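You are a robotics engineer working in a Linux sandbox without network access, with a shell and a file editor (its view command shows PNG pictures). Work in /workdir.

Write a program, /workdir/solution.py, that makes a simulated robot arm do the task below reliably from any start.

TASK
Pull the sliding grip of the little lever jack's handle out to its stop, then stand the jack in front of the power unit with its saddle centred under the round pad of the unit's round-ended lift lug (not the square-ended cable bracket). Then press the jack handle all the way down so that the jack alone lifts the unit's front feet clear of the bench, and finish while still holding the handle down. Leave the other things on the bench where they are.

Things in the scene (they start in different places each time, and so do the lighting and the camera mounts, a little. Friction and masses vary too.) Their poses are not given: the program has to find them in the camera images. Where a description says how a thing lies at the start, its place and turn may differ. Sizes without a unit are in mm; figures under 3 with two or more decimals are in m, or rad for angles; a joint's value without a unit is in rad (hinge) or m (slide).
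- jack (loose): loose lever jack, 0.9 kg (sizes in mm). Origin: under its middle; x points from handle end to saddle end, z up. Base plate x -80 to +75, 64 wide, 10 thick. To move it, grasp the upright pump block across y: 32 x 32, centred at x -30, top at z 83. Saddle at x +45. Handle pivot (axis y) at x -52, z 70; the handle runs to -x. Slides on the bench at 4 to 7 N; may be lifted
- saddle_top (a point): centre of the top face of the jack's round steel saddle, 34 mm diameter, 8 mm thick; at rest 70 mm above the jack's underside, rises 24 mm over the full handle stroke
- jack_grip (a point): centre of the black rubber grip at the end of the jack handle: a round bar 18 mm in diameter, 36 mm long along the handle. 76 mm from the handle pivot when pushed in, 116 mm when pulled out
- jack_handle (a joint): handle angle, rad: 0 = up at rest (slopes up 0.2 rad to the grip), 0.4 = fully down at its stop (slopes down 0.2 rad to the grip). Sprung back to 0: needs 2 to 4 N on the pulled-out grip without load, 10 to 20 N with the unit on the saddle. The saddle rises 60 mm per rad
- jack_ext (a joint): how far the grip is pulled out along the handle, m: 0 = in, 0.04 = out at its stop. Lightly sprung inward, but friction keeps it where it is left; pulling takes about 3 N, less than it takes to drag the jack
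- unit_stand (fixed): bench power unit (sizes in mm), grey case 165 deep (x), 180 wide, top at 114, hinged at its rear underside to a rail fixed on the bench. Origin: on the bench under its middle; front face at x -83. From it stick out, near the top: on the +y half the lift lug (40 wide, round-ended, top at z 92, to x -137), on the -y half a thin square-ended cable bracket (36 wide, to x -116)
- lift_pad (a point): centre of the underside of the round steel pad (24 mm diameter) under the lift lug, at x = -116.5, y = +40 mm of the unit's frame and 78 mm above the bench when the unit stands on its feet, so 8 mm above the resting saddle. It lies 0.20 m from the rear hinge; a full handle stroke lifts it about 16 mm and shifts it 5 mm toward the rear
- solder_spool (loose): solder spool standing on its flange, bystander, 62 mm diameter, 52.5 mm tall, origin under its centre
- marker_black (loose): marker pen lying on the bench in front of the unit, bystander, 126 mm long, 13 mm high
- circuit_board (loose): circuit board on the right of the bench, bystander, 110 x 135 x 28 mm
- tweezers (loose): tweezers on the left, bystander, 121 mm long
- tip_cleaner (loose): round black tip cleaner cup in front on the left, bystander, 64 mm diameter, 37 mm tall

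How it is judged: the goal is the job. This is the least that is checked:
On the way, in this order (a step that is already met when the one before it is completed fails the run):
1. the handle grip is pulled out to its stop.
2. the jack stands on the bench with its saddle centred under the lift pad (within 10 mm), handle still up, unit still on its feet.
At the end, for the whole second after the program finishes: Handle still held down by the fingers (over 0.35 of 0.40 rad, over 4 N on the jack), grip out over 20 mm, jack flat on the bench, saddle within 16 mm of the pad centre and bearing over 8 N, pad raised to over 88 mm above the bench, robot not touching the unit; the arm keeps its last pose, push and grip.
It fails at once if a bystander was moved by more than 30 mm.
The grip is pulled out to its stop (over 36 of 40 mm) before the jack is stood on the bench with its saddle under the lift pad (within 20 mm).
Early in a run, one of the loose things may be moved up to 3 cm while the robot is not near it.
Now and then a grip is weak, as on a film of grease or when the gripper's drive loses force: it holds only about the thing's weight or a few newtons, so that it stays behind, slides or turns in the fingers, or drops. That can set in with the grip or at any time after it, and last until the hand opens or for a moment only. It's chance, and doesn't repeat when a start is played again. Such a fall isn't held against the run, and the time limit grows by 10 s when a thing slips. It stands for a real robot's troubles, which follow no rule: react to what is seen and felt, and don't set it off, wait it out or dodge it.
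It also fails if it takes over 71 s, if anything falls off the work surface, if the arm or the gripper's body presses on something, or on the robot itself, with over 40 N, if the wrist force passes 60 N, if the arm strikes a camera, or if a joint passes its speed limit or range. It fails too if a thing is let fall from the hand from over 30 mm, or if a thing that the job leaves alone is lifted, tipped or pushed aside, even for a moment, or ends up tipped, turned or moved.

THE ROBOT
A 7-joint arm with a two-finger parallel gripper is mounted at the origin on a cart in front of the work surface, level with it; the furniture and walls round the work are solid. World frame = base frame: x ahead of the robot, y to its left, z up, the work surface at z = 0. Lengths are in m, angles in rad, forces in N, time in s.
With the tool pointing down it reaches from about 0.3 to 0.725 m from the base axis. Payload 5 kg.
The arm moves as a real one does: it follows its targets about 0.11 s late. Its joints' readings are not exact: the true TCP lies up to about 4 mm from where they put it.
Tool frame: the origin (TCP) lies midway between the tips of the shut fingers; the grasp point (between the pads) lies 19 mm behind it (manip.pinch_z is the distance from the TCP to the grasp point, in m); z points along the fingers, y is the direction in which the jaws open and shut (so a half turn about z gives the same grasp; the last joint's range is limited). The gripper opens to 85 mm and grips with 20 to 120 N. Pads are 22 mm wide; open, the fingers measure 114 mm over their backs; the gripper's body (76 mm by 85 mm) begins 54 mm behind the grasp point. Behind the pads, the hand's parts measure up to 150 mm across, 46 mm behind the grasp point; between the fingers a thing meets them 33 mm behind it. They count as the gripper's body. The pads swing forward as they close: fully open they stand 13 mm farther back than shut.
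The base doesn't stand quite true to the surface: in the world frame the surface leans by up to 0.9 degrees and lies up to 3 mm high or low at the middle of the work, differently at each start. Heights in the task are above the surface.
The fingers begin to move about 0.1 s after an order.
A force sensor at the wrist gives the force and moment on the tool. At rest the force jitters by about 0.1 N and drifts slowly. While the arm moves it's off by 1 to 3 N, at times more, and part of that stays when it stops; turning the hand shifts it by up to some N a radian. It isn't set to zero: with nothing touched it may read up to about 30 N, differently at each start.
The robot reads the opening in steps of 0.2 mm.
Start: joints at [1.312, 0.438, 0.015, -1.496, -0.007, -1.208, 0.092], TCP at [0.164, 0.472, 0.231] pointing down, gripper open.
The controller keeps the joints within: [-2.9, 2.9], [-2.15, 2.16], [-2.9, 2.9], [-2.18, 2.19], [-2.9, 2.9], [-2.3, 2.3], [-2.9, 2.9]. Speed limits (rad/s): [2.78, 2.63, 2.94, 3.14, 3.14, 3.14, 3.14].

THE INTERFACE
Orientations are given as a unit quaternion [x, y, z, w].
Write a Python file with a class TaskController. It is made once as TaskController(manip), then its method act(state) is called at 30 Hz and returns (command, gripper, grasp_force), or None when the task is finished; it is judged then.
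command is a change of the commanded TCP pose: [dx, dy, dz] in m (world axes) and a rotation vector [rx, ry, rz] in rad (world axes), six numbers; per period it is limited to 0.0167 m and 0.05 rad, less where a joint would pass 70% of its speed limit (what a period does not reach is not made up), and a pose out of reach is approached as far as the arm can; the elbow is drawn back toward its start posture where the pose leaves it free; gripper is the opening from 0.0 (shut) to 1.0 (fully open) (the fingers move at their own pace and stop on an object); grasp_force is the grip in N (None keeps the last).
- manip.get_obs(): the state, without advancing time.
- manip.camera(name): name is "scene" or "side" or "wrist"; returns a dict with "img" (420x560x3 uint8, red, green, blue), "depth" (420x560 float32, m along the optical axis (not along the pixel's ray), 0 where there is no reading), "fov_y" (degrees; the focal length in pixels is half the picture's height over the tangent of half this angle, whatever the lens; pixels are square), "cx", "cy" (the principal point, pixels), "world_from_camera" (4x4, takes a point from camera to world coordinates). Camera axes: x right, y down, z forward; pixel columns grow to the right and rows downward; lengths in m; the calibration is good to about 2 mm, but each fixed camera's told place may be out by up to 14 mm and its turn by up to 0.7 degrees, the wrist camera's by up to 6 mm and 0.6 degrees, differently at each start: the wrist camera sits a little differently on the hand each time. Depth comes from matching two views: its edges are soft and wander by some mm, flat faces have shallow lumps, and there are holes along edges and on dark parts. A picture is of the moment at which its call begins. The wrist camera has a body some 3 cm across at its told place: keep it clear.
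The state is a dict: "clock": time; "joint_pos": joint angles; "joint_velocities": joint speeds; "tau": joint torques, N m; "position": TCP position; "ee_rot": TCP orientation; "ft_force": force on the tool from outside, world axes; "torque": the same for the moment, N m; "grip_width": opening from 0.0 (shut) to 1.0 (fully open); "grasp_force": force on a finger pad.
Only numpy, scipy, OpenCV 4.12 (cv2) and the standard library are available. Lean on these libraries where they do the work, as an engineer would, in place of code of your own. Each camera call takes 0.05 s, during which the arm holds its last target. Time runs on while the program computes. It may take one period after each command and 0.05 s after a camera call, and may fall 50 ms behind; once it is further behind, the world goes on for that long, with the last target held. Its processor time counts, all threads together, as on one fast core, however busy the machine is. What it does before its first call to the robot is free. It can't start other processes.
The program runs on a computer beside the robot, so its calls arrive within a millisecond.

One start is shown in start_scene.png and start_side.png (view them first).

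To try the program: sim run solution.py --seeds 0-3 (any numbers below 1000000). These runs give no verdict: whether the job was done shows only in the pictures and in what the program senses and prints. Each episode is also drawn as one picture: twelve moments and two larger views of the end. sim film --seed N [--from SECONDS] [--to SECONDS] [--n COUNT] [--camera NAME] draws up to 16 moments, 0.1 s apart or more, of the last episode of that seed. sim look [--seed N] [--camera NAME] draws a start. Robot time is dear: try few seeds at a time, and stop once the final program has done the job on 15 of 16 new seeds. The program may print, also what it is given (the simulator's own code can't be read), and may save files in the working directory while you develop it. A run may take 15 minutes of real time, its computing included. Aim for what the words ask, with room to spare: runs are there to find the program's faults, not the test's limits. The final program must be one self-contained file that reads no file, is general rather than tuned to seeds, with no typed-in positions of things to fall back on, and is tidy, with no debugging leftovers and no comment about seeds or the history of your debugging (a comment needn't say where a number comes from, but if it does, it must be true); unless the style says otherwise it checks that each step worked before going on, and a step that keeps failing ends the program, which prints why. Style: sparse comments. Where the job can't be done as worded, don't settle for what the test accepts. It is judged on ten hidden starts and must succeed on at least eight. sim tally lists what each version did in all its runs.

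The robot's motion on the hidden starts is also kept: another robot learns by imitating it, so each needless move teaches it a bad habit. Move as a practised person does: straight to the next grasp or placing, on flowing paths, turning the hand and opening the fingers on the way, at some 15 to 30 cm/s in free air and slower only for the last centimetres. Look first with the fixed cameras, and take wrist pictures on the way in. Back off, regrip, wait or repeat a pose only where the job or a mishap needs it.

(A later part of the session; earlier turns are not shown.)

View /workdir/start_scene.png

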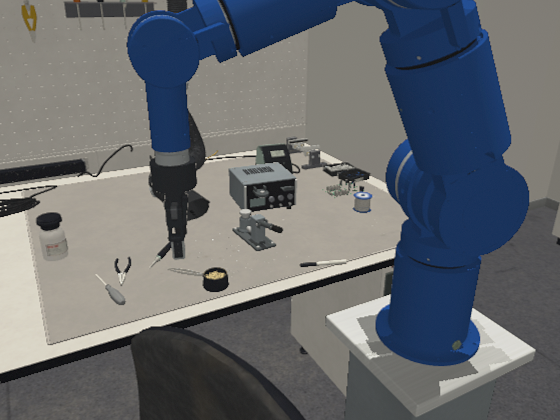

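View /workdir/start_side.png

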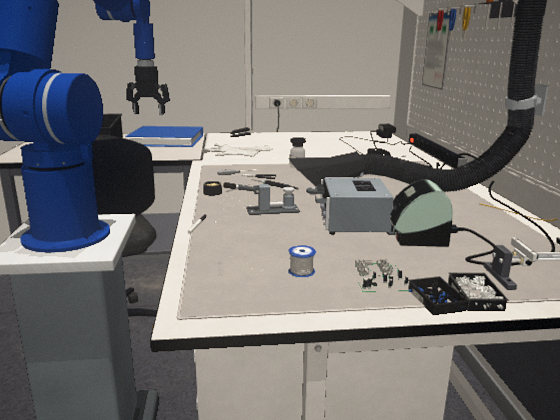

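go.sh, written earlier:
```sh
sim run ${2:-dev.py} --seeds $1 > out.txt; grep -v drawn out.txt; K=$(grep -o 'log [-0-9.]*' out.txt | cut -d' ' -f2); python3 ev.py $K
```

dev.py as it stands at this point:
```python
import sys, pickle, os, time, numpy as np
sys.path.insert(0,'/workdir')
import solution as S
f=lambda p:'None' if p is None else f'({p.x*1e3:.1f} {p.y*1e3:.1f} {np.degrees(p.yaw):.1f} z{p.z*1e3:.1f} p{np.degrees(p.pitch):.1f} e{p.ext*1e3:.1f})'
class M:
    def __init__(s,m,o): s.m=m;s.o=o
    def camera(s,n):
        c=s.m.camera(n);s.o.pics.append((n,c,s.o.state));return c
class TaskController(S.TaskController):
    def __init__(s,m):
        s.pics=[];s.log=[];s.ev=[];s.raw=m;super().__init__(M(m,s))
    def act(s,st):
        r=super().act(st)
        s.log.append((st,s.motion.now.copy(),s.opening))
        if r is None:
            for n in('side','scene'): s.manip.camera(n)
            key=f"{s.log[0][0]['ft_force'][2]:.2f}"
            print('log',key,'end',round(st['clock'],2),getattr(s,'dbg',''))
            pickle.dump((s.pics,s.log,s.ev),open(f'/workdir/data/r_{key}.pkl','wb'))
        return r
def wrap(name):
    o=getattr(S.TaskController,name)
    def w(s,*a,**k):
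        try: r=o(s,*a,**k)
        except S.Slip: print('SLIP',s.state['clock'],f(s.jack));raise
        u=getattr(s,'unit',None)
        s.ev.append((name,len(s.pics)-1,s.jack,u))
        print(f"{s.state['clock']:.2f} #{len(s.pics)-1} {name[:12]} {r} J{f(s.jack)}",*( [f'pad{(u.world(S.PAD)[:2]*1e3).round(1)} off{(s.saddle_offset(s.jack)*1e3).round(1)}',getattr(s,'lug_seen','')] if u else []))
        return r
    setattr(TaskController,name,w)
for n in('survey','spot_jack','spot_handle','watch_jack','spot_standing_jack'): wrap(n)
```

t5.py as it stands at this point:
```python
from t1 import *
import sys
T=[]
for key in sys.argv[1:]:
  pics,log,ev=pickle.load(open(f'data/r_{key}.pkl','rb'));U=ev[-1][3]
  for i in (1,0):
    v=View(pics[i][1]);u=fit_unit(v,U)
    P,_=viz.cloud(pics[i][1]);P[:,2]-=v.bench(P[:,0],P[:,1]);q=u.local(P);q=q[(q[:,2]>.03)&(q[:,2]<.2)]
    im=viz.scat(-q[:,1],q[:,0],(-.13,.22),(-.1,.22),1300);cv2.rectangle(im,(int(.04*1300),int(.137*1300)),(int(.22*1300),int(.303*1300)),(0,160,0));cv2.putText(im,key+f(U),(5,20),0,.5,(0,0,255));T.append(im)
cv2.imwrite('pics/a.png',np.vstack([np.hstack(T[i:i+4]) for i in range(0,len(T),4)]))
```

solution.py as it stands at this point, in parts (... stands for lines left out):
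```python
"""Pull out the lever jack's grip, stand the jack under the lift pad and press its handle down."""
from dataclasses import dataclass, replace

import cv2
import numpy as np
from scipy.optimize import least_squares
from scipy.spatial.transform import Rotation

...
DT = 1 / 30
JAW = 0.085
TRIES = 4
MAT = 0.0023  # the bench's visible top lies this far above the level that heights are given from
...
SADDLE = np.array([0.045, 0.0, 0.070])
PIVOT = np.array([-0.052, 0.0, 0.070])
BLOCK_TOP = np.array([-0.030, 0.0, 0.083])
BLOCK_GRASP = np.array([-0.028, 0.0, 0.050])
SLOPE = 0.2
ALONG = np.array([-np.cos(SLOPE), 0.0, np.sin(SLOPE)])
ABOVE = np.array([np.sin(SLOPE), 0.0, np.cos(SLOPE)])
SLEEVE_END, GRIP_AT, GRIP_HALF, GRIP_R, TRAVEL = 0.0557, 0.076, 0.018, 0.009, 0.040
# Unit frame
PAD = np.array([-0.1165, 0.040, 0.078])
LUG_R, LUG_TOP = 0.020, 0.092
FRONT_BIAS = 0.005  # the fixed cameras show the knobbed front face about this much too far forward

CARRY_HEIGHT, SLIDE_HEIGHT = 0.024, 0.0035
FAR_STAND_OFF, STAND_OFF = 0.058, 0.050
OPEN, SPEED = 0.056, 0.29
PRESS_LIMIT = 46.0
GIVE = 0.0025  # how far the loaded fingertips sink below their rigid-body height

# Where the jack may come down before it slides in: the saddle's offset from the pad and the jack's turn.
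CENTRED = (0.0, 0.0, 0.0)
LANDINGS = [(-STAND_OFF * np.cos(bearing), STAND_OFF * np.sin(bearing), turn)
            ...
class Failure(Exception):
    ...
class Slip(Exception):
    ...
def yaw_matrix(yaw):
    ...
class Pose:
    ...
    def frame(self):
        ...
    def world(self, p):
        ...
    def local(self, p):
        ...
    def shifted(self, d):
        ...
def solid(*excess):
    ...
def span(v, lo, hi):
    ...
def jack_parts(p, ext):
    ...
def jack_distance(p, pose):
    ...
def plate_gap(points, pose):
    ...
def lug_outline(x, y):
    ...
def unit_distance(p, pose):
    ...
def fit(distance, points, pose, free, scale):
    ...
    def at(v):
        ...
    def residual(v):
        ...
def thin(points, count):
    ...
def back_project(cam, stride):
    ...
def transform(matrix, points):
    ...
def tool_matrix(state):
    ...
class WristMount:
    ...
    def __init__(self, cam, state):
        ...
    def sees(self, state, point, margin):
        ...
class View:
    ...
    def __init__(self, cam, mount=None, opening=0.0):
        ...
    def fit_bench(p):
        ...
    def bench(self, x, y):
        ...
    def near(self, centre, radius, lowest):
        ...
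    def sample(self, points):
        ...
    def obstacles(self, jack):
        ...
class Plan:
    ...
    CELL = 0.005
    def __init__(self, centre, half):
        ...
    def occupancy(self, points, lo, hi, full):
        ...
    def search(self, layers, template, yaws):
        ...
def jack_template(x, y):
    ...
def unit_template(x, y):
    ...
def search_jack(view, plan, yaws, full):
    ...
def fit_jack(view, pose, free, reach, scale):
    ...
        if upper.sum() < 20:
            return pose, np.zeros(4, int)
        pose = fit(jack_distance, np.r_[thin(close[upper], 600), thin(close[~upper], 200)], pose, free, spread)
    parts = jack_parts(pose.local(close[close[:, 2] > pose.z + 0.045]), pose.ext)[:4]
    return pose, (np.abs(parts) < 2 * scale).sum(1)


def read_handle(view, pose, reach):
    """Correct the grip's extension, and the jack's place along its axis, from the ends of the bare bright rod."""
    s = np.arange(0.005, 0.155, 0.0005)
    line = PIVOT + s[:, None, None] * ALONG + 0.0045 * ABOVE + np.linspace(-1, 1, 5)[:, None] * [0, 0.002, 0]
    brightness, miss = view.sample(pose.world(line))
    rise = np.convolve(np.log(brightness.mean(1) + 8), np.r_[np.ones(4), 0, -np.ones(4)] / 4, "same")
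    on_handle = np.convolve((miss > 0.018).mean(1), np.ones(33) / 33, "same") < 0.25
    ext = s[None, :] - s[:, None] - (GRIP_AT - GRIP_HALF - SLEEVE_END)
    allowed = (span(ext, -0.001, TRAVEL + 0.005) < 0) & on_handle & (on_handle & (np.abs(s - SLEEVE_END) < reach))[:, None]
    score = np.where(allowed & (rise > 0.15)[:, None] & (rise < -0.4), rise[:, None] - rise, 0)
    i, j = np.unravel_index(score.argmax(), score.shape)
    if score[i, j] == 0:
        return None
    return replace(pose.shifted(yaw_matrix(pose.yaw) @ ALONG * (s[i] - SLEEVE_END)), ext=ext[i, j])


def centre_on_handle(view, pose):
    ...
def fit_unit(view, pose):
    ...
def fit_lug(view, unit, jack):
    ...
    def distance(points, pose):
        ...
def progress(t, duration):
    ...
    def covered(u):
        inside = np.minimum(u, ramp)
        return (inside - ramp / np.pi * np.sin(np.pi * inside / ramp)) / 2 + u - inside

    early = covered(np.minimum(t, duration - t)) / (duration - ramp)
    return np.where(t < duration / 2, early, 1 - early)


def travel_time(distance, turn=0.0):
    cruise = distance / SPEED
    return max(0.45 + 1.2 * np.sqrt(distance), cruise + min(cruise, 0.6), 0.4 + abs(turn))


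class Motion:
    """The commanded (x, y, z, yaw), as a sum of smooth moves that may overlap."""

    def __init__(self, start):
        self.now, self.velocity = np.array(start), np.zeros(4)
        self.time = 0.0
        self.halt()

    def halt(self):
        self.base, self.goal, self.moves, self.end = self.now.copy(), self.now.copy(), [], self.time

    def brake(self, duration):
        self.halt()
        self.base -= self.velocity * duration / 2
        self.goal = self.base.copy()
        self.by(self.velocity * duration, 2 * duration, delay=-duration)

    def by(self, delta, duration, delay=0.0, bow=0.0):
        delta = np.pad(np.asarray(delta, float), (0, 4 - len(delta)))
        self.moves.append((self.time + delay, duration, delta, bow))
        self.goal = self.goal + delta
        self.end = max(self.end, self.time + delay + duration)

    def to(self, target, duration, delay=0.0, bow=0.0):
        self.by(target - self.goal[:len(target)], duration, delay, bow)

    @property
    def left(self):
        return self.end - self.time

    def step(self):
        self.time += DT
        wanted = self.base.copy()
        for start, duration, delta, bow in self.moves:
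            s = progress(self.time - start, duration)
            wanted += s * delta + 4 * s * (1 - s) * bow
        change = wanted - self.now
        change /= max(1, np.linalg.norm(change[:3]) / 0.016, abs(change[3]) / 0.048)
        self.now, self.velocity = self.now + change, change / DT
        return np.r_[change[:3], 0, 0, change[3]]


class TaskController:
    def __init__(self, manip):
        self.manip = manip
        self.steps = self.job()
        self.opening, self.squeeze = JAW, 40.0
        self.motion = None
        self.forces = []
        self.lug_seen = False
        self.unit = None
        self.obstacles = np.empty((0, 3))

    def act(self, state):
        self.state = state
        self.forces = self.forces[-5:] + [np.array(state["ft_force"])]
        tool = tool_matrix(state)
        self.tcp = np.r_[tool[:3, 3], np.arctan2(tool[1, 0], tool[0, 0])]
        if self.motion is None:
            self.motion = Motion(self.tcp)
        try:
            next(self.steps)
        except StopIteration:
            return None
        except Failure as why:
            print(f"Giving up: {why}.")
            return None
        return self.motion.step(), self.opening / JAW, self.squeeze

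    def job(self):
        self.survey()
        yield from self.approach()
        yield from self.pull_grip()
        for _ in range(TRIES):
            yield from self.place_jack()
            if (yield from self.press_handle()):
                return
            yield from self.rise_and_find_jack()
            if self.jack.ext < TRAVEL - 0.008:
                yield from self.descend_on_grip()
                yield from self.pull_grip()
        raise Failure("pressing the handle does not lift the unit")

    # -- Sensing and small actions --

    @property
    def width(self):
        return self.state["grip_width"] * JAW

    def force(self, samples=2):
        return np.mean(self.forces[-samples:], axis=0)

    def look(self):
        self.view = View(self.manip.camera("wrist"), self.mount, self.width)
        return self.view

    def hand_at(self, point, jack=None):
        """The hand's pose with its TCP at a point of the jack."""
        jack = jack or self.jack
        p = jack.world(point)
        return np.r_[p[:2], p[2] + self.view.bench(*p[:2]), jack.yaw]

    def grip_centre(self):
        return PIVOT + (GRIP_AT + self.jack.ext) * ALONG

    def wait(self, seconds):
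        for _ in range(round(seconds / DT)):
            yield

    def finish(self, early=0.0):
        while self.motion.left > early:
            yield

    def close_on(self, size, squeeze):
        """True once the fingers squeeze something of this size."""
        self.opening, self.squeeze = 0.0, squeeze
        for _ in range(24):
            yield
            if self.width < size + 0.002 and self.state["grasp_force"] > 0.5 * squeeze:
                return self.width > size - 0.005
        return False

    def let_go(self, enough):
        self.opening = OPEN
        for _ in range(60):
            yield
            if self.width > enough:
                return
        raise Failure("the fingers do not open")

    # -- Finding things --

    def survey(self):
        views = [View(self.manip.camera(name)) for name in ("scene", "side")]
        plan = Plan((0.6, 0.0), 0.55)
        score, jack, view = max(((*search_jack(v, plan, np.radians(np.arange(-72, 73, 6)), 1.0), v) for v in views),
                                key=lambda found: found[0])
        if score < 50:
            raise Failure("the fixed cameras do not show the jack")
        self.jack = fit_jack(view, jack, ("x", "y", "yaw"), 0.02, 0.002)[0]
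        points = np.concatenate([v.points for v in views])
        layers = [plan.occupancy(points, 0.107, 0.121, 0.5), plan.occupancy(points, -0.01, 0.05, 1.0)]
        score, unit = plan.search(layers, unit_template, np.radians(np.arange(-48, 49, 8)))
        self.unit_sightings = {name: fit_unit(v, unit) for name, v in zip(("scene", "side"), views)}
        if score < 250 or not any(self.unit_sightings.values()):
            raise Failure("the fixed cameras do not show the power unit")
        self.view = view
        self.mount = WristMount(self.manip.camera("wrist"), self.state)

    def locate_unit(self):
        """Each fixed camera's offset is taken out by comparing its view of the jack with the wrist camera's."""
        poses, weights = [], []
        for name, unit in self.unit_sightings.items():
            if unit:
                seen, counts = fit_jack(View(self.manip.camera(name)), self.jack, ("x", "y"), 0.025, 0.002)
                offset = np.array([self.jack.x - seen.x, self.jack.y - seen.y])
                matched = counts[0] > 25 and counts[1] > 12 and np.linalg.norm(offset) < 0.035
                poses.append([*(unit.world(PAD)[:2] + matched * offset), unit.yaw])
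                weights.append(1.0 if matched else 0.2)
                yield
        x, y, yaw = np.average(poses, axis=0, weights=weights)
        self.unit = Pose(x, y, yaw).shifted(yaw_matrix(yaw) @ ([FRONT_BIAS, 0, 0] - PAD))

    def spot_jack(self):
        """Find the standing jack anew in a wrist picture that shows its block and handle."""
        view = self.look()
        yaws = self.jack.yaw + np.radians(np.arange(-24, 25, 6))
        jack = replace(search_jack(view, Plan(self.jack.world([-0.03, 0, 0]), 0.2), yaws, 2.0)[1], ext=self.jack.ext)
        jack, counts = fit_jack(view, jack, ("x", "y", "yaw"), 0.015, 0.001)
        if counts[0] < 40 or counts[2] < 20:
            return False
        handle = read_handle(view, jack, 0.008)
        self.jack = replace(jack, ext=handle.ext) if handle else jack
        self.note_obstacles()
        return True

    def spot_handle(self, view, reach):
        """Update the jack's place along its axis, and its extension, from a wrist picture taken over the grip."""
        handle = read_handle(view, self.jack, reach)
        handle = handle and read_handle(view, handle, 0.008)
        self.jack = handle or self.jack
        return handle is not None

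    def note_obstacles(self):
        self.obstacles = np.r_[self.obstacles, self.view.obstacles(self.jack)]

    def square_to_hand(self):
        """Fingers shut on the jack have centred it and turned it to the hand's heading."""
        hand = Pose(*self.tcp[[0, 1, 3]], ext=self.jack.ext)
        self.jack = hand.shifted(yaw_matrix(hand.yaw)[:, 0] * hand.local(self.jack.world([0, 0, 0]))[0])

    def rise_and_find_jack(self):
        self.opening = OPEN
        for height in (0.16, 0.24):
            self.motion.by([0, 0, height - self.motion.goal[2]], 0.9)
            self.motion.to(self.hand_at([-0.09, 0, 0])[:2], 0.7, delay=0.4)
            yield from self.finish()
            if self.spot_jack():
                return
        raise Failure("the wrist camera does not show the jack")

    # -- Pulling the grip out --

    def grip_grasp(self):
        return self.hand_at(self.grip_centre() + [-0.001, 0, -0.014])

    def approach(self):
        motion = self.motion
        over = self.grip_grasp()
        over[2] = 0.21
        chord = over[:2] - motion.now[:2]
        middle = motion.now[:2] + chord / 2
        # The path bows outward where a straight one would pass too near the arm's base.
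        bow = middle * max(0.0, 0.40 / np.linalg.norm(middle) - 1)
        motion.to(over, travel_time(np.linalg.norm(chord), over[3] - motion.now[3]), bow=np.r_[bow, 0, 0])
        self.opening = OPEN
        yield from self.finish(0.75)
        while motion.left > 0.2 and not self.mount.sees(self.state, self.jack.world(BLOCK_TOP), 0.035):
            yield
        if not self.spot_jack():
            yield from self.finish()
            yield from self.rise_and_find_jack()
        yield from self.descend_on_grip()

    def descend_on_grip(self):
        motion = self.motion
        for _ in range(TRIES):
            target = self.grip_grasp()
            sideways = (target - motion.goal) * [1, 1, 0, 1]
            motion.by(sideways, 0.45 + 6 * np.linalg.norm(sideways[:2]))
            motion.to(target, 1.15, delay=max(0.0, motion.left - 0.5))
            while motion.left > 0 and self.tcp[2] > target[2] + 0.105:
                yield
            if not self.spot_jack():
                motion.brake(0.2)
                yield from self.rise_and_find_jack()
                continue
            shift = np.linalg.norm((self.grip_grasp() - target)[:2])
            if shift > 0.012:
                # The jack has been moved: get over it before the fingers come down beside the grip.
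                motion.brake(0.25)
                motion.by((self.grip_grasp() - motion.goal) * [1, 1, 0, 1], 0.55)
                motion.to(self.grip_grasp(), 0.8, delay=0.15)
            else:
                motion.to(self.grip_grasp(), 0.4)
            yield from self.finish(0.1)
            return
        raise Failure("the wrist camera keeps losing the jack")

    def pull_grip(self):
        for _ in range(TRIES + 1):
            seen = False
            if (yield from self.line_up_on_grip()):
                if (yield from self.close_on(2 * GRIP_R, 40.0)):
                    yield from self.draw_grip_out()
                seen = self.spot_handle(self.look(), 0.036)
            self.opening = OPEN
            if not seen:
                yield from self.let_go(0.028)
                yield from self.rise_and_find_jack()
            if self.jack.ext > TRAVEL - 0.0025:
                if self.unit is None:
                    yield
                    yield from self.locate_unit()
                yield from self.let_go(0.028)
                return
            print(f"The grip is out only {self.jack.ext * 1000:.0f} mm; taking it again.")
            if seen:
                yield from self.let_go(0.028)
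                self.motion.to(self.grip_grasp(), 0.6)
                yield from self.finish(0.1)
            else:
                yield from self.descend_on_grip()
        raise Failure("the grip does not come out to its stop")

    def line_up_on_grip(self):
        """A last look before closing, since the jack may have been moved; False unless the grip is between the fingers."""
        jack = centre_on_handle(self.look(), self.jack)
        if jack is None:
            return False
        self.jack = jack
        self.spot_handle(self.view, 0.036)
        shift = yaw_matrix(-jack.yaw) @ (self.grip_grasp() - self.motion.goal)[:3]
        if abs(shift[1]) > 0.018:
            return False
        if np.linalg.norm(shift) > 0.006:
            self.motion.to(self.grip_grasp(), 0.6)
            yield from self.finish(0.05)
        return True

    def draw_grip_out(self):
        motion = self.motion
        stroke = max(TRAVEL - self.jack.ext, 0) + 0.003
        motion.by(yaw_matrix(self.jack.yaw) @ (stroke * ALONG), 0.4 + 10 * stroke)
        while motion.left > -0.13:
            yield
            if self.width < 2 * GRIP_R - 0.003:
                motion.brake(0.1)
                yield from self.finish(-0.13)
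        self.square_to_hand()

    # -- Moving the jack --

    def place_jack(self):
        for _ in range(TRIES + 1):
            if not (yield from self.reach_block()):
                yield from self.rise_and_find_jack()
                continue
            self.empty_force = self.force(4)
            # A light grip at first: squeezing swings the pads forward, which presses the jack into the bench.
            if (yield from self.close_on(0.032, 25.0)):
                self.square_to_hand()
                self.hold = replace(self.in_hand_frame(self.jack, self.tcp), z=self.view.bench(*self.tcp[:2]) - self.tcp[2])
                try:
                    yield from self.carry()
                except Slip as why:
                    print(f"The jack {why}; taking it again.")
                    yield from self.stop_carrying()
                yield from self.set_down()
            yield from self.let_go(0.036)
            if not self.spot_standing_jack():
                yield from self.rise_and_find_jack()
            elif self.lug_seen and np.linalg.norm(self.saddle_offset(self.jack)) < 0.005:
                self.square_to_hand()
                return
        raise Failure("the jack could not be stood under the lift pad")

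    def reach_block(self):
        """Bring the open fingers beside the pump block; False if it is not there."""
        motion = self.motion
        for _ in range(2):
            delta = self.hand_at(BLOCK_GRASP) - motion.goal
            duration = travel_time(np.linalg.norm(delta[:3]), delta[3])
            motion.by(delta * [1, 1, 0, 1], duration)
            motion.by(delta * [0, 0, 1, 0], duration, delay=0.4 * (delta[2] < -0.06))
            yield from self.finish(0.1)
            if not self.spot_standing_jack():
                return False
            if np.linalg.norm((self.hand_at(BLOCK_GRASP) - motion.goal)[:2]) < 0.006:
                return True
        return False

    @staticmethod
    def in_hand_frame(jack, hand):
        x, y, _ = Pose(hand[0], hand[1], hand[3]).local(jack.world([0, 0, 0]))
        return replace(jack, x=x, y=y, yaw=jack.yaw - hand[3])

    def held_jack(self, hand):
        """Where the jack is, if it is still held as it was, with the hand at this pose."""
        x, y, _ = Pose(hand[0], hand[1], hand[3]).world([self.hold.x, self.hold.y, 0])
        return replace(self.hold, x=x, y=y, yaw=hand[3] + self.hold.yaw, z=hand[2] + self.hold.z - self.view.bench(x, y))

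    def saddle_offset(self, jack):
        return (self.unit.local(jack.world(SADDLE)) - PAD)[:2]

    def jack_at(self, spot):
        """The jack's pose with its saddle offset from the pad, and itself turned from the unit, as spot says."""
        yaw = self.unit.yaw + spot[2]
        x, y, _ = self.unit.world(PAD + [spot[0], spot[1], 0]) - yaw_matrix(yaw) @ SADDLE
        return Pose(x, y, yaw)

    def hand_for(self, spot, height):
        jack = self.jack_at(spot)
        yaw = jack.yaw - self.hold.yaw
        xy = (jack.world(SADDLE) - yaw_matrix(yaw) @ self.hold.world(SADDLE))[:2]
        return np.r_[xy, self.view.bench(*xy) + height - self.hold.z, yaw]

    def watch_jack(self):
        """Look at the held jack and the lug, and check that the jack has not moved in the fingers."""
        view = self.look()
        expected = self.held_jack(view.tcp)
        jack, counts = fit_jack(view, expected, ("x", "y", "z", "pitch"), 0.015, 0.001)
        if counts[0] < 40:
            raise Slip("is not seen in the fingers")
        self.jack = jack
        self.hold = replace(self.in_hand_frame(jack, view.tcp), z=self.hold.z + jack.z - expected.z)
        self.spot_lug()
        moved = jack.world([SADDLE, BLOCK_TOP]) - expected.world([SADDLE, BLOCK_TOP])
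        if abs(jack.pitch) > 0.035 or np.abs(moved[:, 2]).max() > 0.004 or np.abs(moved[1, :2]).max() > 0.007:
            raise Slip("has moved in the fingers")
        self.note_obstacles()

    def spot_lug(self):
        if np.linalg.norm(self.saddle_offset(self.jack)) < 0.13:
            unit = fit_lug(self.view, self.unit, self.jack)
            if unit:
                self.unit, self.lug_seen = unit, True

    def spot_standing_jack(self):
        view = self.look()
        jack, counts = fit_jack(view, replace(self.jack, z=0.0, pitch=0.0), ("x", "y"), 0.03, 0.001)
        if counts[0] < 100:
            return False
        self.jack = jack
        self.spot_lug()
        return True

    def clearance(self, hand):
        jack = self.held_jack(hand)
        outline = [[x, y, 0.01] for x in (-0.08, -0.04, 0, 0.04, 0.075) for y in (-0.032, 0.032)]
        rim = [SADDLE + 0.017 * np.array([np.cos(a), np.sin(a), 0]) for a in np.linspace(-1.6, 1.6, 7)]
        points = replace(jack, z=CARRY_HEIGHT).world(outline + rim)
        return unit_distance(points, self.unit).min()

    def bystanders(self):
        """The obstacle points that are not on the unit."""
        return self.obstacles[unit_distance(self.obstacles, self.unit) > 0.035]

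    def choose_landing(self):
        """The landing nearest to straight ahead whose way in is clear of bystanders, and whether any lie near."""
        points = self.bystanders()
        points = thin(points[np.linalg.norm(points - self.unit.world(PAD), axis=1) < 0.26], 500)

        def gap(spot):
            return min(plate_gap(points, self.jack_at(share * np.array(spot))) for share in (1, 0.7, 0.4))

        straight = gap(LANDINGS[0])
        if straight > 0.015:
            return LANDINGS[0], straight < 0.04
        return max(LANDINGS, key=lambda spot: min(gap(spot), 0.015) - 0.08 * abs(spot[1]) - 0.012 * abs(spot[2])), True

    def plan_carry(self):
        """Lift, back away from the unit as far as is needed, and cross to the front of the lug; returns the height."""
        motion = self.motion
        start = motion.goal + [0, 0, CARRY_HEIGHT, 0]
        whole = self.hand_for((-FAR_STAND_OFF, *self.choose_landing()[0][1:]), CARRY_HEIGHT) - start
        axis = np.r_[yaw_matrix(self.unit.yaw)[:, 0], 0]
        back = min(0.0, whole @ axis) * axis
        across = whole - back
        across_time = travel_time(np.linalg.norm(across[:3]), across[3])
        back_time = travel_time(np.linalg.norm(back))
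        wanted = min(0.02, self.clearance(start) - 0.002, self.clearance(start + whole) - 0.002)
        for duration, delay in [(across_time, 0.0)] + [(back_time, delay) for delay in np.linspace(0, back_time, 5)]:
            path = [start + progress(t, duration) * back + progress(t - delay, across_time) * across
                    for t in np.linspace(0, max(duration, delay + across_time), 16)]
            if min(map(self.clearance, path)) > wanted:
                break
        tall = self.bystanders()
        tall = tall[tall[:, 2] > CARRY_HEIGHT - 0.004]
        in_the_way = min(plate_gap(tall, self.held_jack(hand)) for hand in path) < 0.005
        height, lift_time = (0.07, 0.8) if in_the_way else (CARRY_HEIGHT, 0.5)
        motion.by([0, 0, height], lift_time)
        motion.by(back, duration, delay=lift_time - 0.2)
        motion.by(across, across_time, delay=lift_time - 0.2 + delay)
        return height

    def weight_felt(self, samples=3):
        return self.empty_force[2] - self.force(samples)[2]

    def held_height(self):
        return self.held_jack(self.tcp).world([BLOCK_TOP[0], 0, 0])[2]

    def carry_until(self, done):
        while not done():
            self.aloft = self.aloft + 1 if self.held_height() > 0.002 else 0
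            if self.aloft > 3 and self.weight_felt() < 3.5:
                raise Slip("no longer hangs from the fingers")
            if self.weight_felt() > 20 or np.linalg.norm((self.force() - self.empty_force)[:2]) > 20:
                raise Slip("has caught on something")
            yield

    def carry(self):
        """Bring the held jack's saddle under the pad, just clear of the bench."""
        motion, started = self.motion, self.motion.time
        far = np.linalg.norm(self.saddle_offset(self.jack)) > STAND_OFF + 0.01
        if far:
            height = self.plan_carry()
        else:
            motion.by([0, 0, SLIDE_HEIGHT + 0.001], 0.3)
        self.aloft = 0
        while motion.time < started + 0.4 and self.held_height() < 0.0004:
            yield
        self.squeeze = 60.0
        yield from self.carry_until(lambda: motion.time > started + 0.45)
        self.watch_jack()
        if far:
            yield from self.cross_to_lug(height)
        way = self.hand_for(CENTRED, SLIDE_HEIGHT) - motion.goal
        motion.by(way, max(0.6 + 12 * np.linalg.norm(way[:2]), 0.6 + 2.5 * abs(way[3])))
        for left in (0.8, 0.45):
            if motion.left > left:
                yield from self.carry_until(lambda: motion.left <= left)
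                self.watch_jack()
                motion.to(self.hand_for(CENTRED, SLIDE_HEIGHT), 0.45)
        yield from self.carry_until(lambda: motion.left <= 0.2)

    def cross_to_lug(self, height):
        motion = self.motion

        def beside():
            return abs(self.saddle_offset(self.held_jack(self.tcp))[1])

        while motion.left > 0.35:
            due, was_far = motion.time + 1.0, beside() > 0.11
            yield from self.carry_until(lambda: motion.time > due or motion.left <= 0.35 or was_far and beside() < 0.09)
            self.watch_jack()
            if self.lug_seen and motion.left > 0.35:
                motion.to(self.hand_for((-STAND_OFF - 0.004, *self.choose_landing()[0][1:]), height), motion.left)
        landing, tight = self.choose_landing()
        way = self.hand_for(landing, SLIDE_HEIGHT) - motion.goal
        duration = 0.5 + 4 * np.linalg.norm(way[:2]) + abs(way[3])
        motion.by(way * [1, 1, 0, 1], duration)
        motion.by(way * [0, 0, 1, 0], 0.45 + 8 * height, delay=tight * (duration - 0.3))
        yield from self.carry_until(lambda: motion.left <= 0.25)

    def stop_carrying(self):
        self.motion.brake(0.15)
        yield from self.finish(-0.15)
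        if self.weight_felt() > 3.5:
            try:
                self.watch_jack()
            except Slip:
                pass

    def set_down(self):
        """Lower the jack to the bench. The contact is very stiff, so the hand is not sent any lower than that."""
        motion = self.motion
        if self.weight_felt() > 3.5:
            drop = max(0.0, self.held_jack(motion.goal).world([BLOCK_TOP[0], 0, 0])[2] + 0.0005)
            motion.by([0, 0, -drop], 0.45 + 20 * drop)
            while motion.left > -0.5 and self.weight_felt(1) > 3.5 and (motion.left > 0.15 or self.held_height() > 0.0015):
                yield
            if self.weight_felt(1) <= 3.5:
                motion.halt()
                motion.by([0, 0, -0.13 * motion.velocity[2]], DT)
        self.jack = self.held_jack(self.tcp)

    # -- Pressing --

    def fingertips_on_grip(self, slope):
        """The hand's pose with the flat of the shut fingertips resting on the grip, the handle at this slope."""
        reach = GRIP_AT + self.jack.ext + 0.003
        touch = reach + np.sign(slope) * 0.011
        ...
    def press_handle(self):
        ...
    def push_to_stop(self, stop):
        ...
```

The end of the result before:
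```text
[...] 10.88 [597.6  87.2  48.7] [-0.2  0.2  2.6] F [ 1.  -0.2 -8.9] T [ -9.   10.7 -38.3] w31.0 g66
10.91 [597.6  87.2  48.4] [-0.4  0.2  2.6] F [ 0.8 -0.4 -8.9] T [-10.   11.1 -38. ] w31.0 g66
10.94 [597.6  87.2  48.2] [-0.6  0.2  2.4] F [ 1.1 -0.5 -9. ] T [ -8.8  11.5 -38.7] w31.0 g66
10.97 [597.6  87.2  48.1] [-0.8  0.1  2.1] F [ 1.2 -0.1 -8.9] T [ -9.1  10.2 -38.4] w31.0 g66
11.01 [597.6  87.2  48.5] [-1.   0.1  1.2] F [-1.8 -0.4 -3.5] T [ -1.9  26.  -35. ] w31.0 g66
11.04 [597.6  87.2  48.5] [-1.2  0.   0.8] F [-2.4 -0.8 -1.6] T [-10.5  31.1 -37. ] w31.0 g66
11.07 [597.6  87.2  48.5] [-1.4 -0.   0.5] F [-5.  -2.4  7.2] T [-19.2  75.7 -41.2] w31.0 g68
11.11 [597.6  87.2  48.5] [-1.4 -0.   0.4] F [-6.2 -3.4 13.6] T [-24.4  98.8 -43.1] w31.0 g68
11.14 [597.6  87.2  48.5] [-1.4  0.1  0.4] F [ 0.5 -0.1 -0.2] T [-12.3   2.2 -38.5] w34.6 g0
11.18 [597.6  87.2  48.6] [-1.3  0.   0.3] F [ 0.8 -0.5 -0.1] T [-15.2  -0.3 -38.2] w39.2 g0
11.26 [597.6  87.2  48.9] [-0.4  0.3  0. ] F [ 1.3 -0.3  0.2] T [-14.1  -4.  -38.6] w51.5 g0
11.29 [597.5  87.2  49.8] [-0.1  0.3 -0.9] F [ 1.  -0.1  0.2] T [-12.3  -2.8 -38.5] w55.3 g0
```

```bash
cd /workdir; python3 - <<'E'
s=open('solution.py').read()
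def R(a,b):
    global s
    assert s.count(a)==1,a
    s=s.replace(a,b)
R("""            # A light grip at first: squeezing swings the pads forward, which presses the jack into the bench.
""","""            # Squeezing swings the pads down onto the stiff bench, so grip lightly at first and ease the hand up.
            self.motion.by([0, 0, 0.002], 0.3, delay=0.1)
""")
R("SLIDE_HEIGHT + 0.001], 0.3)","SLIDE_HEIGHT - 0.001], 0.3)")
R("TRAVEL - 0.0025","TRAVEL - 0.003")
open('solution.py','w').write(s)
E
cat > slip.py <<'E'
import sys; sys.path.insert(0,'/workdir')
import dev, solution as S
PLAN={'-17.74':('carry',1.1,.25,.034),'-4.57':('carry',0,9,.0335),'-15.20':('carry',2.45,9,.034),'0.37':('pull',.25,9,.020),
      '1.57':('carry',.75,9,.0322),'1.11':('carry',.9,9,.0335)}
class TaskController(dev.TaskController):
    t0=None;over=False
    def carry(s):
        s.mark('carry');yield from super().carry()
    def draw_grip_out(s):
        s.mark('pull');yield from super().draw_grip_out()
    def mark(s,n):
        s.plan=PLAN[f"{s.log[0][0]['ft_force'][2]:.2f}"]
        if s.plan[0]==n and s.t0 is None: s.t0=s.state['clock']+s.plan[1];print('loosen at',s.t0,s.plan)
    def act(s,st):
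        r=super().act(st)
        if r is None or s.t0 is None or s.over: return r
        if s.opening>0 or st['clock']>s.t0+s.plan[2]: s.over=True;return r
        return (r[0],s.plan[3]/.085,r[2]) if st['clock']>=s.t0 else r
E
sh go.sh 0-3 slip.py
```

```text
seed 0: stopped at 14.93 s: the force at the wrist passed 60 N (14.93 s, 0.27 s of it while the program computed)
  peaks (forces smoothed over 0.04 s; joint_speed as a share of its limit): {'wrist_N': 64.5, 'joint_speed': 0.26}
  printed:
    0.00 #2 survey None J(532.6 -322.4 7.7 z0.0 p0.0 e0.0)
    3.22 #3 spot_jack True J(538.7 -319.5 9.5 z0.0 p0.0 e0.7)
    4.07 #4 spot_jack True J(540.0 -336.7 9.4 z0.0 p0.0 e1.2)
    4.98 #5 spot_handle True J(538.0 -337.0 9.4 z0.0 p0.0 e0.2)
    6.40 #6 spot_handle True J(534.0 -337.9 9.4 z0.0 p0.0 e41.2)
    7.55 #9 spot_standin True J(534.4 -339.6 9.4 z0.0 p0.0 e41.2) pad[668.   34.2] off[  -6.4 -377.1] False
    loosen at 9.0 ('carry', 1.1, 0.25, 0.034)
    8.37 #10 watch_jack None J(535.3 -334.7 9.5 z21.0 p0.3 e41.2) pad[668.   34.2] off[  -6.4 -372. ] False
    The jack no longer hangs from the fingers; taking it again.
    9.72 #11 spot_standin True J(549.6 -145.3 -1.2 z0.0 p0.0 e41.2) pad[668.   34.2] off[ -31.9 -192.2] False
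    10.33 #12 spot_standin True J(549.3 -155.3 -1.2 z0.0 p0.0 e41.2) pad[668.   34.2] off[ -30. -202.] False
    10.88 #13 spot_standin True J(549.0 -163.7 -1.2 z0.0 p0.0 e41.2) pad[668.   34.2] off[ -28.4 -210.3] False
    12.07 #14 spot_jack True J(547.9 -176.7 -1.4 z0.0 p0.0 e37.2) pad[668.   34.2] off[ -26.7 -223.3] False
    13.32 #15 spot_standin True J(547.1 -178.2 -1.4 z0.0 p0.0 e37.2) pad[668.   34.2] off[ -27.1 -225. ] False
    The jack no longer hangs from the fingers; taking it again.
    SLIP 14.3667 (548.8 -177.2 -1.4 z19.2 p0.2 e37.2)
seed 1: ran (18.14 s, 0.26 s of it while the program computed)
  peaks (forces smoothed over 0.04 s; joint_speed as a share of its limit): {'wrist_N': 27.41, 'joint_speed': 0.37}
  printed:
    0.00 #2 survey None J(615.7 -226.8 -0.1 z0.0 p0.0 e0.0)
    2.94 #3 spot_jack True J(635.8 -228.6 2.6 z0.0 p0.0 e6.7)
    3.79 #4 spot_jack True J(634.3 -230.6 2.2 z0.0 p0.0 e7.2)
    4.34 #5 spot_handle True J(635.7 -230.5 2.2 z0.0 p0.0 e6.7)
    5.69 #6 spot_handle True J(631.2 -232.1 2.2 z0.0 p0.0 e39.2)
    6.88 #9 spot_standin True J(631.4 -231.5 2.2 z0.0 p0.0 e39.2) pad[603.  34.] off[  25.5 -272.5] False
    loosen at 7.225 ('carry', 0, 9, 0.0335)
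    The jack no longer hangs from the fingers; taking it again.
    8.06 #10 spot_standin True J(631.1 -231.4 2.2 z0.0 p0.0 e39.2) pad[603.  34.] off[  25.2 -272.3] False
    8.68 #11 spot_standin True J(631.0 -231.5 2.2 z0.0 p0.0 e39.2) pad[603.  34.] off[  25.1 -272.4] False
    9.49 #12 watch_jack None J(629.0 -229.4 2.3 z20.7 p0.2 e39.2) pad[603.  34.] off[  23.7 -270. ] False
    10.41 #13 watch_jack None J(516.1 -63.4 8.0 z25.5 p0.2 e39.2) pad[600.  32.] off[-54.3 -80.8] True
    10.59 #14 watch_jack None J(509.5 -24.1 9.4 z25.4 p0.2 e39.2) pad[600.6  33.8] off[-54.7 -41.5] True
    11.71 #15 watch_jack None J(513.0 18.5 10.1 z4.3 p-0.1 e39.2) pad[601.2  36. ] off[-45.   -1.7] True
    12.09 #16 watch_jack None J(538.4 24.3 10.2 z5.1 p-0.1 e39.2) pad[602.2  35.7] off[-20.    0.1] True
    13.04 #17 spot_standin True J(556.9 28.2 10.2 z0.0 p0.0 e39.2) pad[602.8  35.7] off[-1.5  0.7] True
    13.93 #18 spot_handle True J(556.9 28.0 10.2 z0.0 p0.0 e39.2) pad[602.8  35.7] off[-1.6  0.6] True
    log -4.57 end 16.74 (np.float64(-1.2), np.float64(18.5))
seed 2: ran (18.25 s, 0.27 s of it while the program computed)
  peaks (forces smoothed over 0.04 s; joint_speed as a share of its limit): {'wrist_N': 28.64, 'joint_speed': 0.29}
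  printed:
    0.00 #2 survey None J(597.6 -149.0 -3.5 z0.0 p0.0 e0.0)
    2.72 #3 spot_jack True J(611.0 -148.2 -3.3 z0.0 p0.0 e5.7)
    3.50 #4 spot_jack True J(610.0 -148.6 -3.1 z0.0 p0.0 e6.2)
    4.05 #5 spot_handle True J(609.4 -148.6 -3.1 z0.0 p0.0 e5.7)
    5.43 #6 spot_handle True J(606.3 -149.7 -3.1 z0.0 p0.0 e39.7)
    6.62 #9 spot_standin True J(606.1 -148.8 -3.1 z0.0 p0.0 e39.7) pad[621.4  31.5] off[  51.9 -177.7] False
    loosen at 9.4167 ('carry', 2.45, 9, 0.034)
    7.43 #10 watch_jack None J(604.7 -148.8 -3.1 z20.7 p0.3 e39.7) pad[621.4  31.5] off[  51.  -177.9] False
    8.48 #11 watch_jack None J(508.1 -39.4 -5.2 z25.3 p0.4 e39.7) pad[621.3  31.9] off[-58.1 -83.2] True
    8.70 #12 watch_jack None J(514.3 6.4 -6.0 z26.5 p0.0 e39.7) pad[622.1  33.8] off[-58.6 -39.5] True
    SLIP 9.5833 (532.9 46.2 -7.0 z0.1 p-0.1 e39.7)
    The jack has moved in the fingers; taking it again.
    10.10 #14 spot_standin True J(532.8 46.1 -7.1 z0.0 p0.0 e39.7) pad[623.4  35.1] off[-46.3  -0.3] True
    10.65 #15 spot_standin True J(532.8 46.1 -7.1 z0.0 p0.0 e39.7) pad[622.9  35.3] off[-45.7  -0.5] True
    11.47 #16 watch_jack None J(532.4 47.2 -7.2 z4.5 p0.1 e39.7) pad[622.9  35.4] off[-46.1   0.5] True
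    11.88 #17 watch_jack None J(532.9 45.2 -7.2 z5.4 p0.3 e39.7) pad[622.9  35.3] off[-45.1  -1.4] True
    12.30 #18 watch_jack None J(560.0 43.1 -7.1 z4.6 p0.1 e39.7) pad[623.4  35. ] off[-18.8   0.2] True
    13.28 #19 spot_standin True J(578.9 40.4 -7.1 z0.0 p0.0 e39.7) pad[623.6  34.8] off[-0.1  0. ] True
    14.17 #20 spot_handle True J(577.9 41.4 -7.1 z0.0 p0.0 e40.2) pad[623.6  34.8] off[-1.2  0.9] True
    log -15.20 end 16.85 (np.float64(-0.2), np.float64(19.7))
seed 3: ran (18.28 s, 0.27 s of it while the program computed)
  peaks (forces smoothed over 0.04 s; joint_speed as a share of its limit): {'wrist_N': 26.46, 'joint_speed': 0.34}
  printed:
    0.00 #2 survey None J(536.9 -180.5 15.4 z0.0 p0.0 e0.0)
    2.82 #3 spot_jack True J(553.5 -191.9 18.4 z0.0 p0.0 e10.2)
    3.67 #4 spot_jack True J(551.7 -192.9 18.2 z0.0 p0.0 e10.2)
    4.22 #5 spot_handle True J(551.1 -193.1 18.2 z0.0 p0.0 e9.7)
    loosen at 4.9167 ('pull', 0.25, 9, 0.02)
    5.53 #6 spot_handle True J(551.5 -192.9 18.2 z0.0 p0.0 e18.2)
    The grip is out only 18 mm; taking it again.
    6.28 #7 spot_handle True J(550.9 -193.1 18.2 z0.0 p0.0 e17.2)
    7.53 #8 spot_handle True J(546.0 -194.1 18.2 z0.0 p0.0 e40.7)
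    8.68 #11 spot_standin True J(546.9 -194.9 18.2 z0.0 p0.0 e40.7) pad[617.4 102.8] off[  -1.7 -285. ] False
    9.50 #12 watch_jack None J(547.8 -191.0 18.4 z21.6 p0.2 e40.7) pad[617.4 102.8] off[  -1.1 -280.9] False
    10.52 #13 watch_jack None J(525.1 15.4 2.7 z24.8 p0.6 e40.7) pad[615.8 100.6] off[-37.4 -86.9] True
    10.77 #14 watch_jack None J(518.4 69.7 -1.5 z25.2 p0.5 e40.7) pad[616.3 102.4] off[-49.  -38.6] True
    11.88 #15 watch_jack None J(525.8 109.4 -5.3 z3.1 p0.2 e40.7) pad[616.7 104.3] off[-45.8  -3.2] True
    12.27 #16 watch_jack None J(553.2 109.3 -5.2 z4.1 p-0.0 e40.7) pad[617.6 103.5] off[-19.8  -0.1] True
    13.28 #17 spot_standin True J(573.3 108.2 -5.2 z0.0 p0.0 e40.7) pad[618.3 103.3] off[-0.2  0.7] True
    14.17 #18 spot_handle True J(572.2 108.1 -5.2 z0.0 p0.0 e39.7) pad[618.3 103.3] off[-1.3  0.6] True
    log 0.37 end 16.88 (np.float64(0.0), np.float64(16.7))
4 run
-4.57 lift 16.5 maxF before press 26.8 at 9.1 final [-4.   1.7 25.8] vmax 0.33 lane gap 88
-15.20 lift 19.5 maxF before press 24.5 at 7.1 final [-3.1  2.3 27.3] vmax 0.32 lane gap 115
0.37 lift 16.6 maxF before press 16.3 at 9.0 final [ 0.6 -4.4 25.9] vmax 0.39 lane gap 89
```

```bash
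cd /workdir; sim film --seed 0 --from 8.9 --to 14.9 --n 16 --camera wrist; sim film --seed 0 --from 13.4 --to 14.9 --n 16 --camera side
```

View /workdir/pics/part_4_0.png

View /workdir/pics/part_5_0.png

```text
picture: /workdir/pics/part_4_0.png
picture: /workdir/pics/part_5_0.png
```

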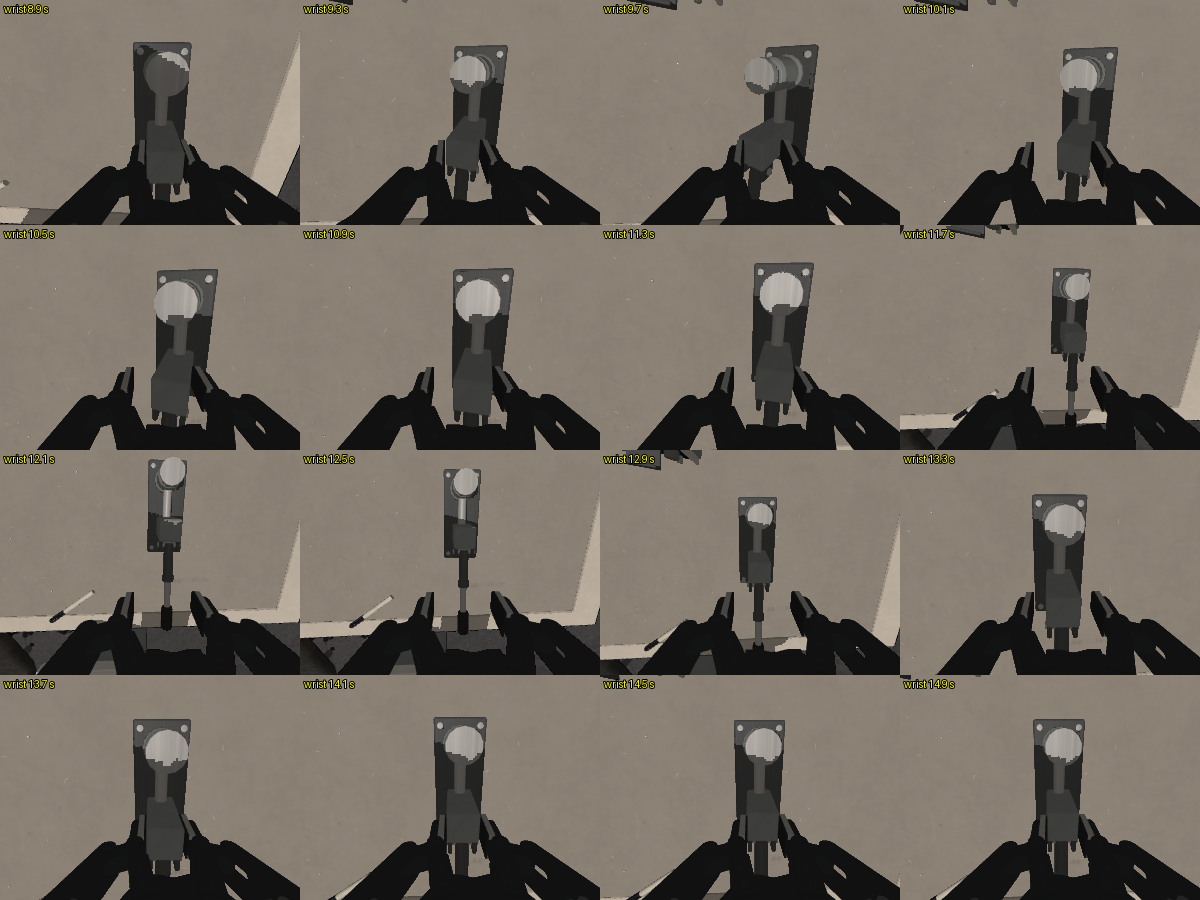

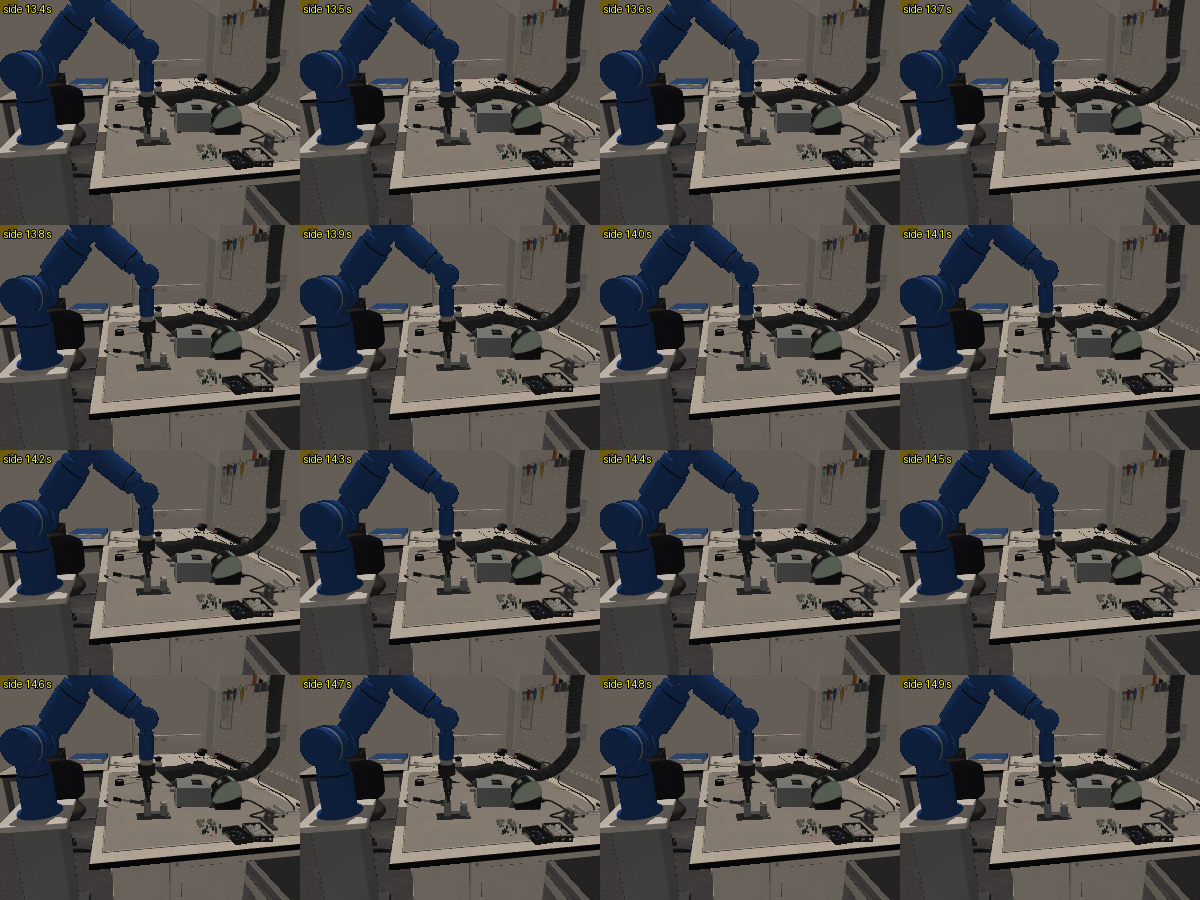

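```bash
cd /workdir; python3 - <<'E'
s=open('solution.py').read()
def R(a,b):
    global s
    assert s.count(a)==1,a
    s=s.replace(a,b)
def between(a,b,new):
    global s
    i=s.index(a);j=s.index(b,i) if b else len(s)
    s=s[:i]+new+s[j:]
R("OPEN, SPEED = 0.056, 0.29","OPEN, SPEED, CARRY_SPEED = 0.056, 0.29, 0.21")
R("def travel_time(distance, turn=0.0):\n    cruise = distance / SPEED","def travel_time(distance, turn=0.0, speed=SPEED):\n    cruise = distance / speed")
R("np.linalg.norm(across[:3]), across[3])","np.linalg.norm(across[:3]), across[3], CARRY_SPEED)")
R("travel_time(np.linalg.norm(back))","travel_time(np.linalg.norm(back), speed=CARRY_SPEED)")
R("def read_handle(",'''def top_error(view, pose, top):
    """How much higher than expected a flat top of the jack is seen; NaN if it is not seen."""
    x, y, z = (pose.local(view.near(pose.world(top), 0.02, 0.04)) - top).T
    z = z[np.hypot(x, y) < 0.011]
    return np.median(z) if len(z) > 40 else np.nan


def read_handle(''')
between("    def watch_jack(","    def spot_lug(",'''    def tops_match(self, jack):
        """Whether the block's top, and the saddle's unless the lug hides it, are seen where this pose has them."""
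        tops = [BLOCK_TOP] + [SADDLE] * bool(np.linalg.norm(self.saddle_offset(jack)) > 0.042)
        return all(abs(top_error(self.view, jack, top)) < 0.002 for top in tops)

    def watch_jack(self):
        """Look at the held jack and the lug, and check that the jack has not moved in the fingers."""
        view = self.look()
        expected = self.held_jack(view.tcp)
        sunk = np.nan_to_num(top_error(view, expected, BLOCK_TOP))
        self.jack = jack = fit_jack(view, replace(expected, z=expected.z + sunk), ("x", "y", "z", "pitch"), 0.02, 0.001)[0]
        if not self.tops_match(jack):
            self.hold_known = False
            raise Slip("is askew in the fingers")
        self.hold = replace(self.in_hand_frame(jack, view.tcp), z=self.hold.z + jack.z - expected.z)
        self.hold_known = True
        self.spot_lug()
        moved = jack.world([SADDLE, BLOCK_TOP]) - expected.world([SADDLE, BLOCK_TOP])
        if abs(jack.pitch) > 0.035 or np.abs(moved[:, 2]).max() > 0.004 or np.abs(moved[1, :2]).max() > 0.007:
            raise Slip("has moved in the fingers")
        self.note_obstacles()

''')
between("    def spot_standing_jack(","    def clearance(",'''    def spot_standing_jack(self):
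        """Update the standing jack's pose from a wrist picture taken over its block."""
        in_full_view = np.linalg.norm(self.saddle_offset(self.jack)) > 0.042
        free = ("x", "y", "yaw") if in_full_view else ("x", "y")
        jack = fit_jack(self.look(), replace(self.jack, z=0.0, pitch=0.0), free, 0.03, 0.001)[0]
        if not self.tops_match(jack):
            return False
        self.jack = jack
        self.spot_lug()
        return True

''')
R('''                    yield from self.carry()
                except Slip as why:
                    print(f"The jack {why}; taking it again.")
                    yield from self.stop_carrying()
                yield from self.set_down()
            yield from self.let_go(0.036)
''','''                    yield from self.carry()
                    yield from self.set_down(-0.0005)
                except Slip as why:
                    print(f"The jack {why}; taking it again.")
                    yield from self.recover_from_slip()
                self.jack = self.held_jack(self.tcp)
            yield from self.let_go(0.036)
''')
R("            if self.aloft > 3 and self.weight_felt() < 3.5:","            if self.aloft > 3 and self.weight_felt(2) < 3.5:")
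between("    def stop_carrying(","    # -- Pressing",'''    def recover_from_slip(self):
        motion = self.motion
        if 3.5 < self.weight_felt(2) < 20:
            motion.brake(0.15)
        else:
            # The arm runs behind its target, so send it back to where it is before it drags the jack over.
            motion.halt()
            motion.to(self.tcp, 3 * DT)
        yield from self.finish(-0.25)
        if self.weight_felt() > 3.5:
            with suppress(Slip):
                self.watch_jack()
            if self.hold_known:
                yield from self.set_down(0.001)
            else:
                yield from self.feel_for_bench()
        yield from self.let_go(OPEN - 0.004)

    def feel_for_bench(self):
        motion = self.motion
        while self.weight_felt(1) > 4.5 and self.tcp[2] - self.view.bench(*self.tcp[:2]) > BLOCK_GRASP[2] + 0.002:
            motion.by([0, 0, -0.008 * DT], DT)
            yield
        motion.by([0, 0, 0.001], DT)

    def set_down(self, height):
        """Lower the jack to the bench. The contact is very stiff, so the hand is not sent on below this height."""
        motion = self.motion
        drop = max(0.0, self.held_jack(motion.goal).world([BLOCK_TOP[0], 0, 0])[2] - height)
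        motion.by([0, 0, -drop], 0.45 + 25 * drop)
        while motion.left > -0.5 and (motion.left > 0.15 or self.held_height() > height + 0.002):
            if self.weight_felt(1) < 3.5:
                motion.halt()
                motion.by([0, 0, -0.13 * motion.velocity[2]], DT)
                return
            yield

''')
R("from dataclasses import","from contextlib import suppress\nfrom dataclasses import")
open('solution.py','w').write(s)
E
cat > t7.py <<'E'
from t1 import *
import sys
for key in sys.argv[1:]:
  pics,log,ev=pickle.load(open(f'data/r_{key}.pkl','rb'));m=WristMount(pics[2][1],pics[2][2]);o=[]
  for n,i,j,u in ev:
    if n in('watch_jack','spot_standing_jack'):
      v=View(pics[i][1],m,pics[i][2]['grip_width']*JAW)
      c=(np.hypot(*(j.local(v.points)-BLOCK_TOP).T[:2])<.011).sum()
      o.append(f"{n[0]}{top_error(v,j,BLOCK_TOP)*1e3:.1f}({c})/{top_error(v,j,SADDLE)*1e3:.1f}@{np.linalg.norm((u.local(j.world(SADDLE))-PAD)[:2])*1e3:.0f}")
  print(key,*o)
E
python3 t7.py -17.74 -4.57 -15.20 0.37 -2.42 1.57 1.11 -3.75
```

```text
-17.74 w-0.1(413)/-0.0@368 w-0.1(410)/-0.0@154 w-0.1(416)/-0.0@101 w0.1(416)/0.0@69 w-0.1(412)/-0.0@43 w0.0(415)/16.2@19 s0.1(413)/22.3@1
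-4.57 s-0.4(423)/-0.5@274 s-0.3(288)/-0.4@273 s-0.5(394)/-0.5@274 w-0.2(419)/-0.1@271 w-0.3(424)/-0.2@97 w-0.3(431)/-0.2@69 w-0.4(427)/-0.2@45 w-0.4(428)/15.4@20 s-0.4(419)/21.7@2
-15.20 s-0.1(389)/-0.0@185 w-0.1(393)/-0.1@185 w-0.1(386)/-0.1@101 w-0.1(386)/-0.0@71 s-0.0(346)/0.0@46 s0.0(390)/0.0@46 w-0.1(404)/0.0@46 w-0.0(389)/0.1@45 w-0.1(394)/17.0@19 s-0.0(391)/22.3@0
0.37 s-0.0(436)/-0.1@285 w-0.0(430)/-0.0@281 w-0.1(426)/-0.1@95 w0.0(430)/-0.2@62 w0.0(422)/-0.1@46 w-0.1(430)/17.1@20 s-0.1(418)/22.1@1
-2.42 s0.3(404)/0.3@98 w-0.0(405)/0.0@100 w-0.0(400)/0.1@72 w0.0(399)/0.1@36 w0.1(401)/17.9@15 s0.3(400)/22.8@2
1.57 s0.0(440)/-0.0@158 w-0.1(442)/0.1@163 w-0.1(433)/-0.1@88 w-0.1(432)/-0.0@60 w-0.0(438)/-0.0@45 w-0.1(438)/16.9@19 s-0.1(437)/22.4@1
1.11 s1.2(430)/1.0@507 w-0.1(425)/-0.0@501 w-0.1(434)/-0.1@271 w-0.0(428)/-0.1@95 w-0.1(427)/-0.0@68 w-0.1(429)/-0.0@47 w-0.1(432)/17.0@20 s0.1(415)/22.2@1
-3.75 s0.1(385)/0.0@212 w-0.1(389)/-0.1@209 w-0.1(389)/-0.0@102 w-0.1(393)/-0.1@68 w-0.2(386)/-0.1@42 w-0.1(384)/17.0@19 s0.2(386)/22.5@1
```

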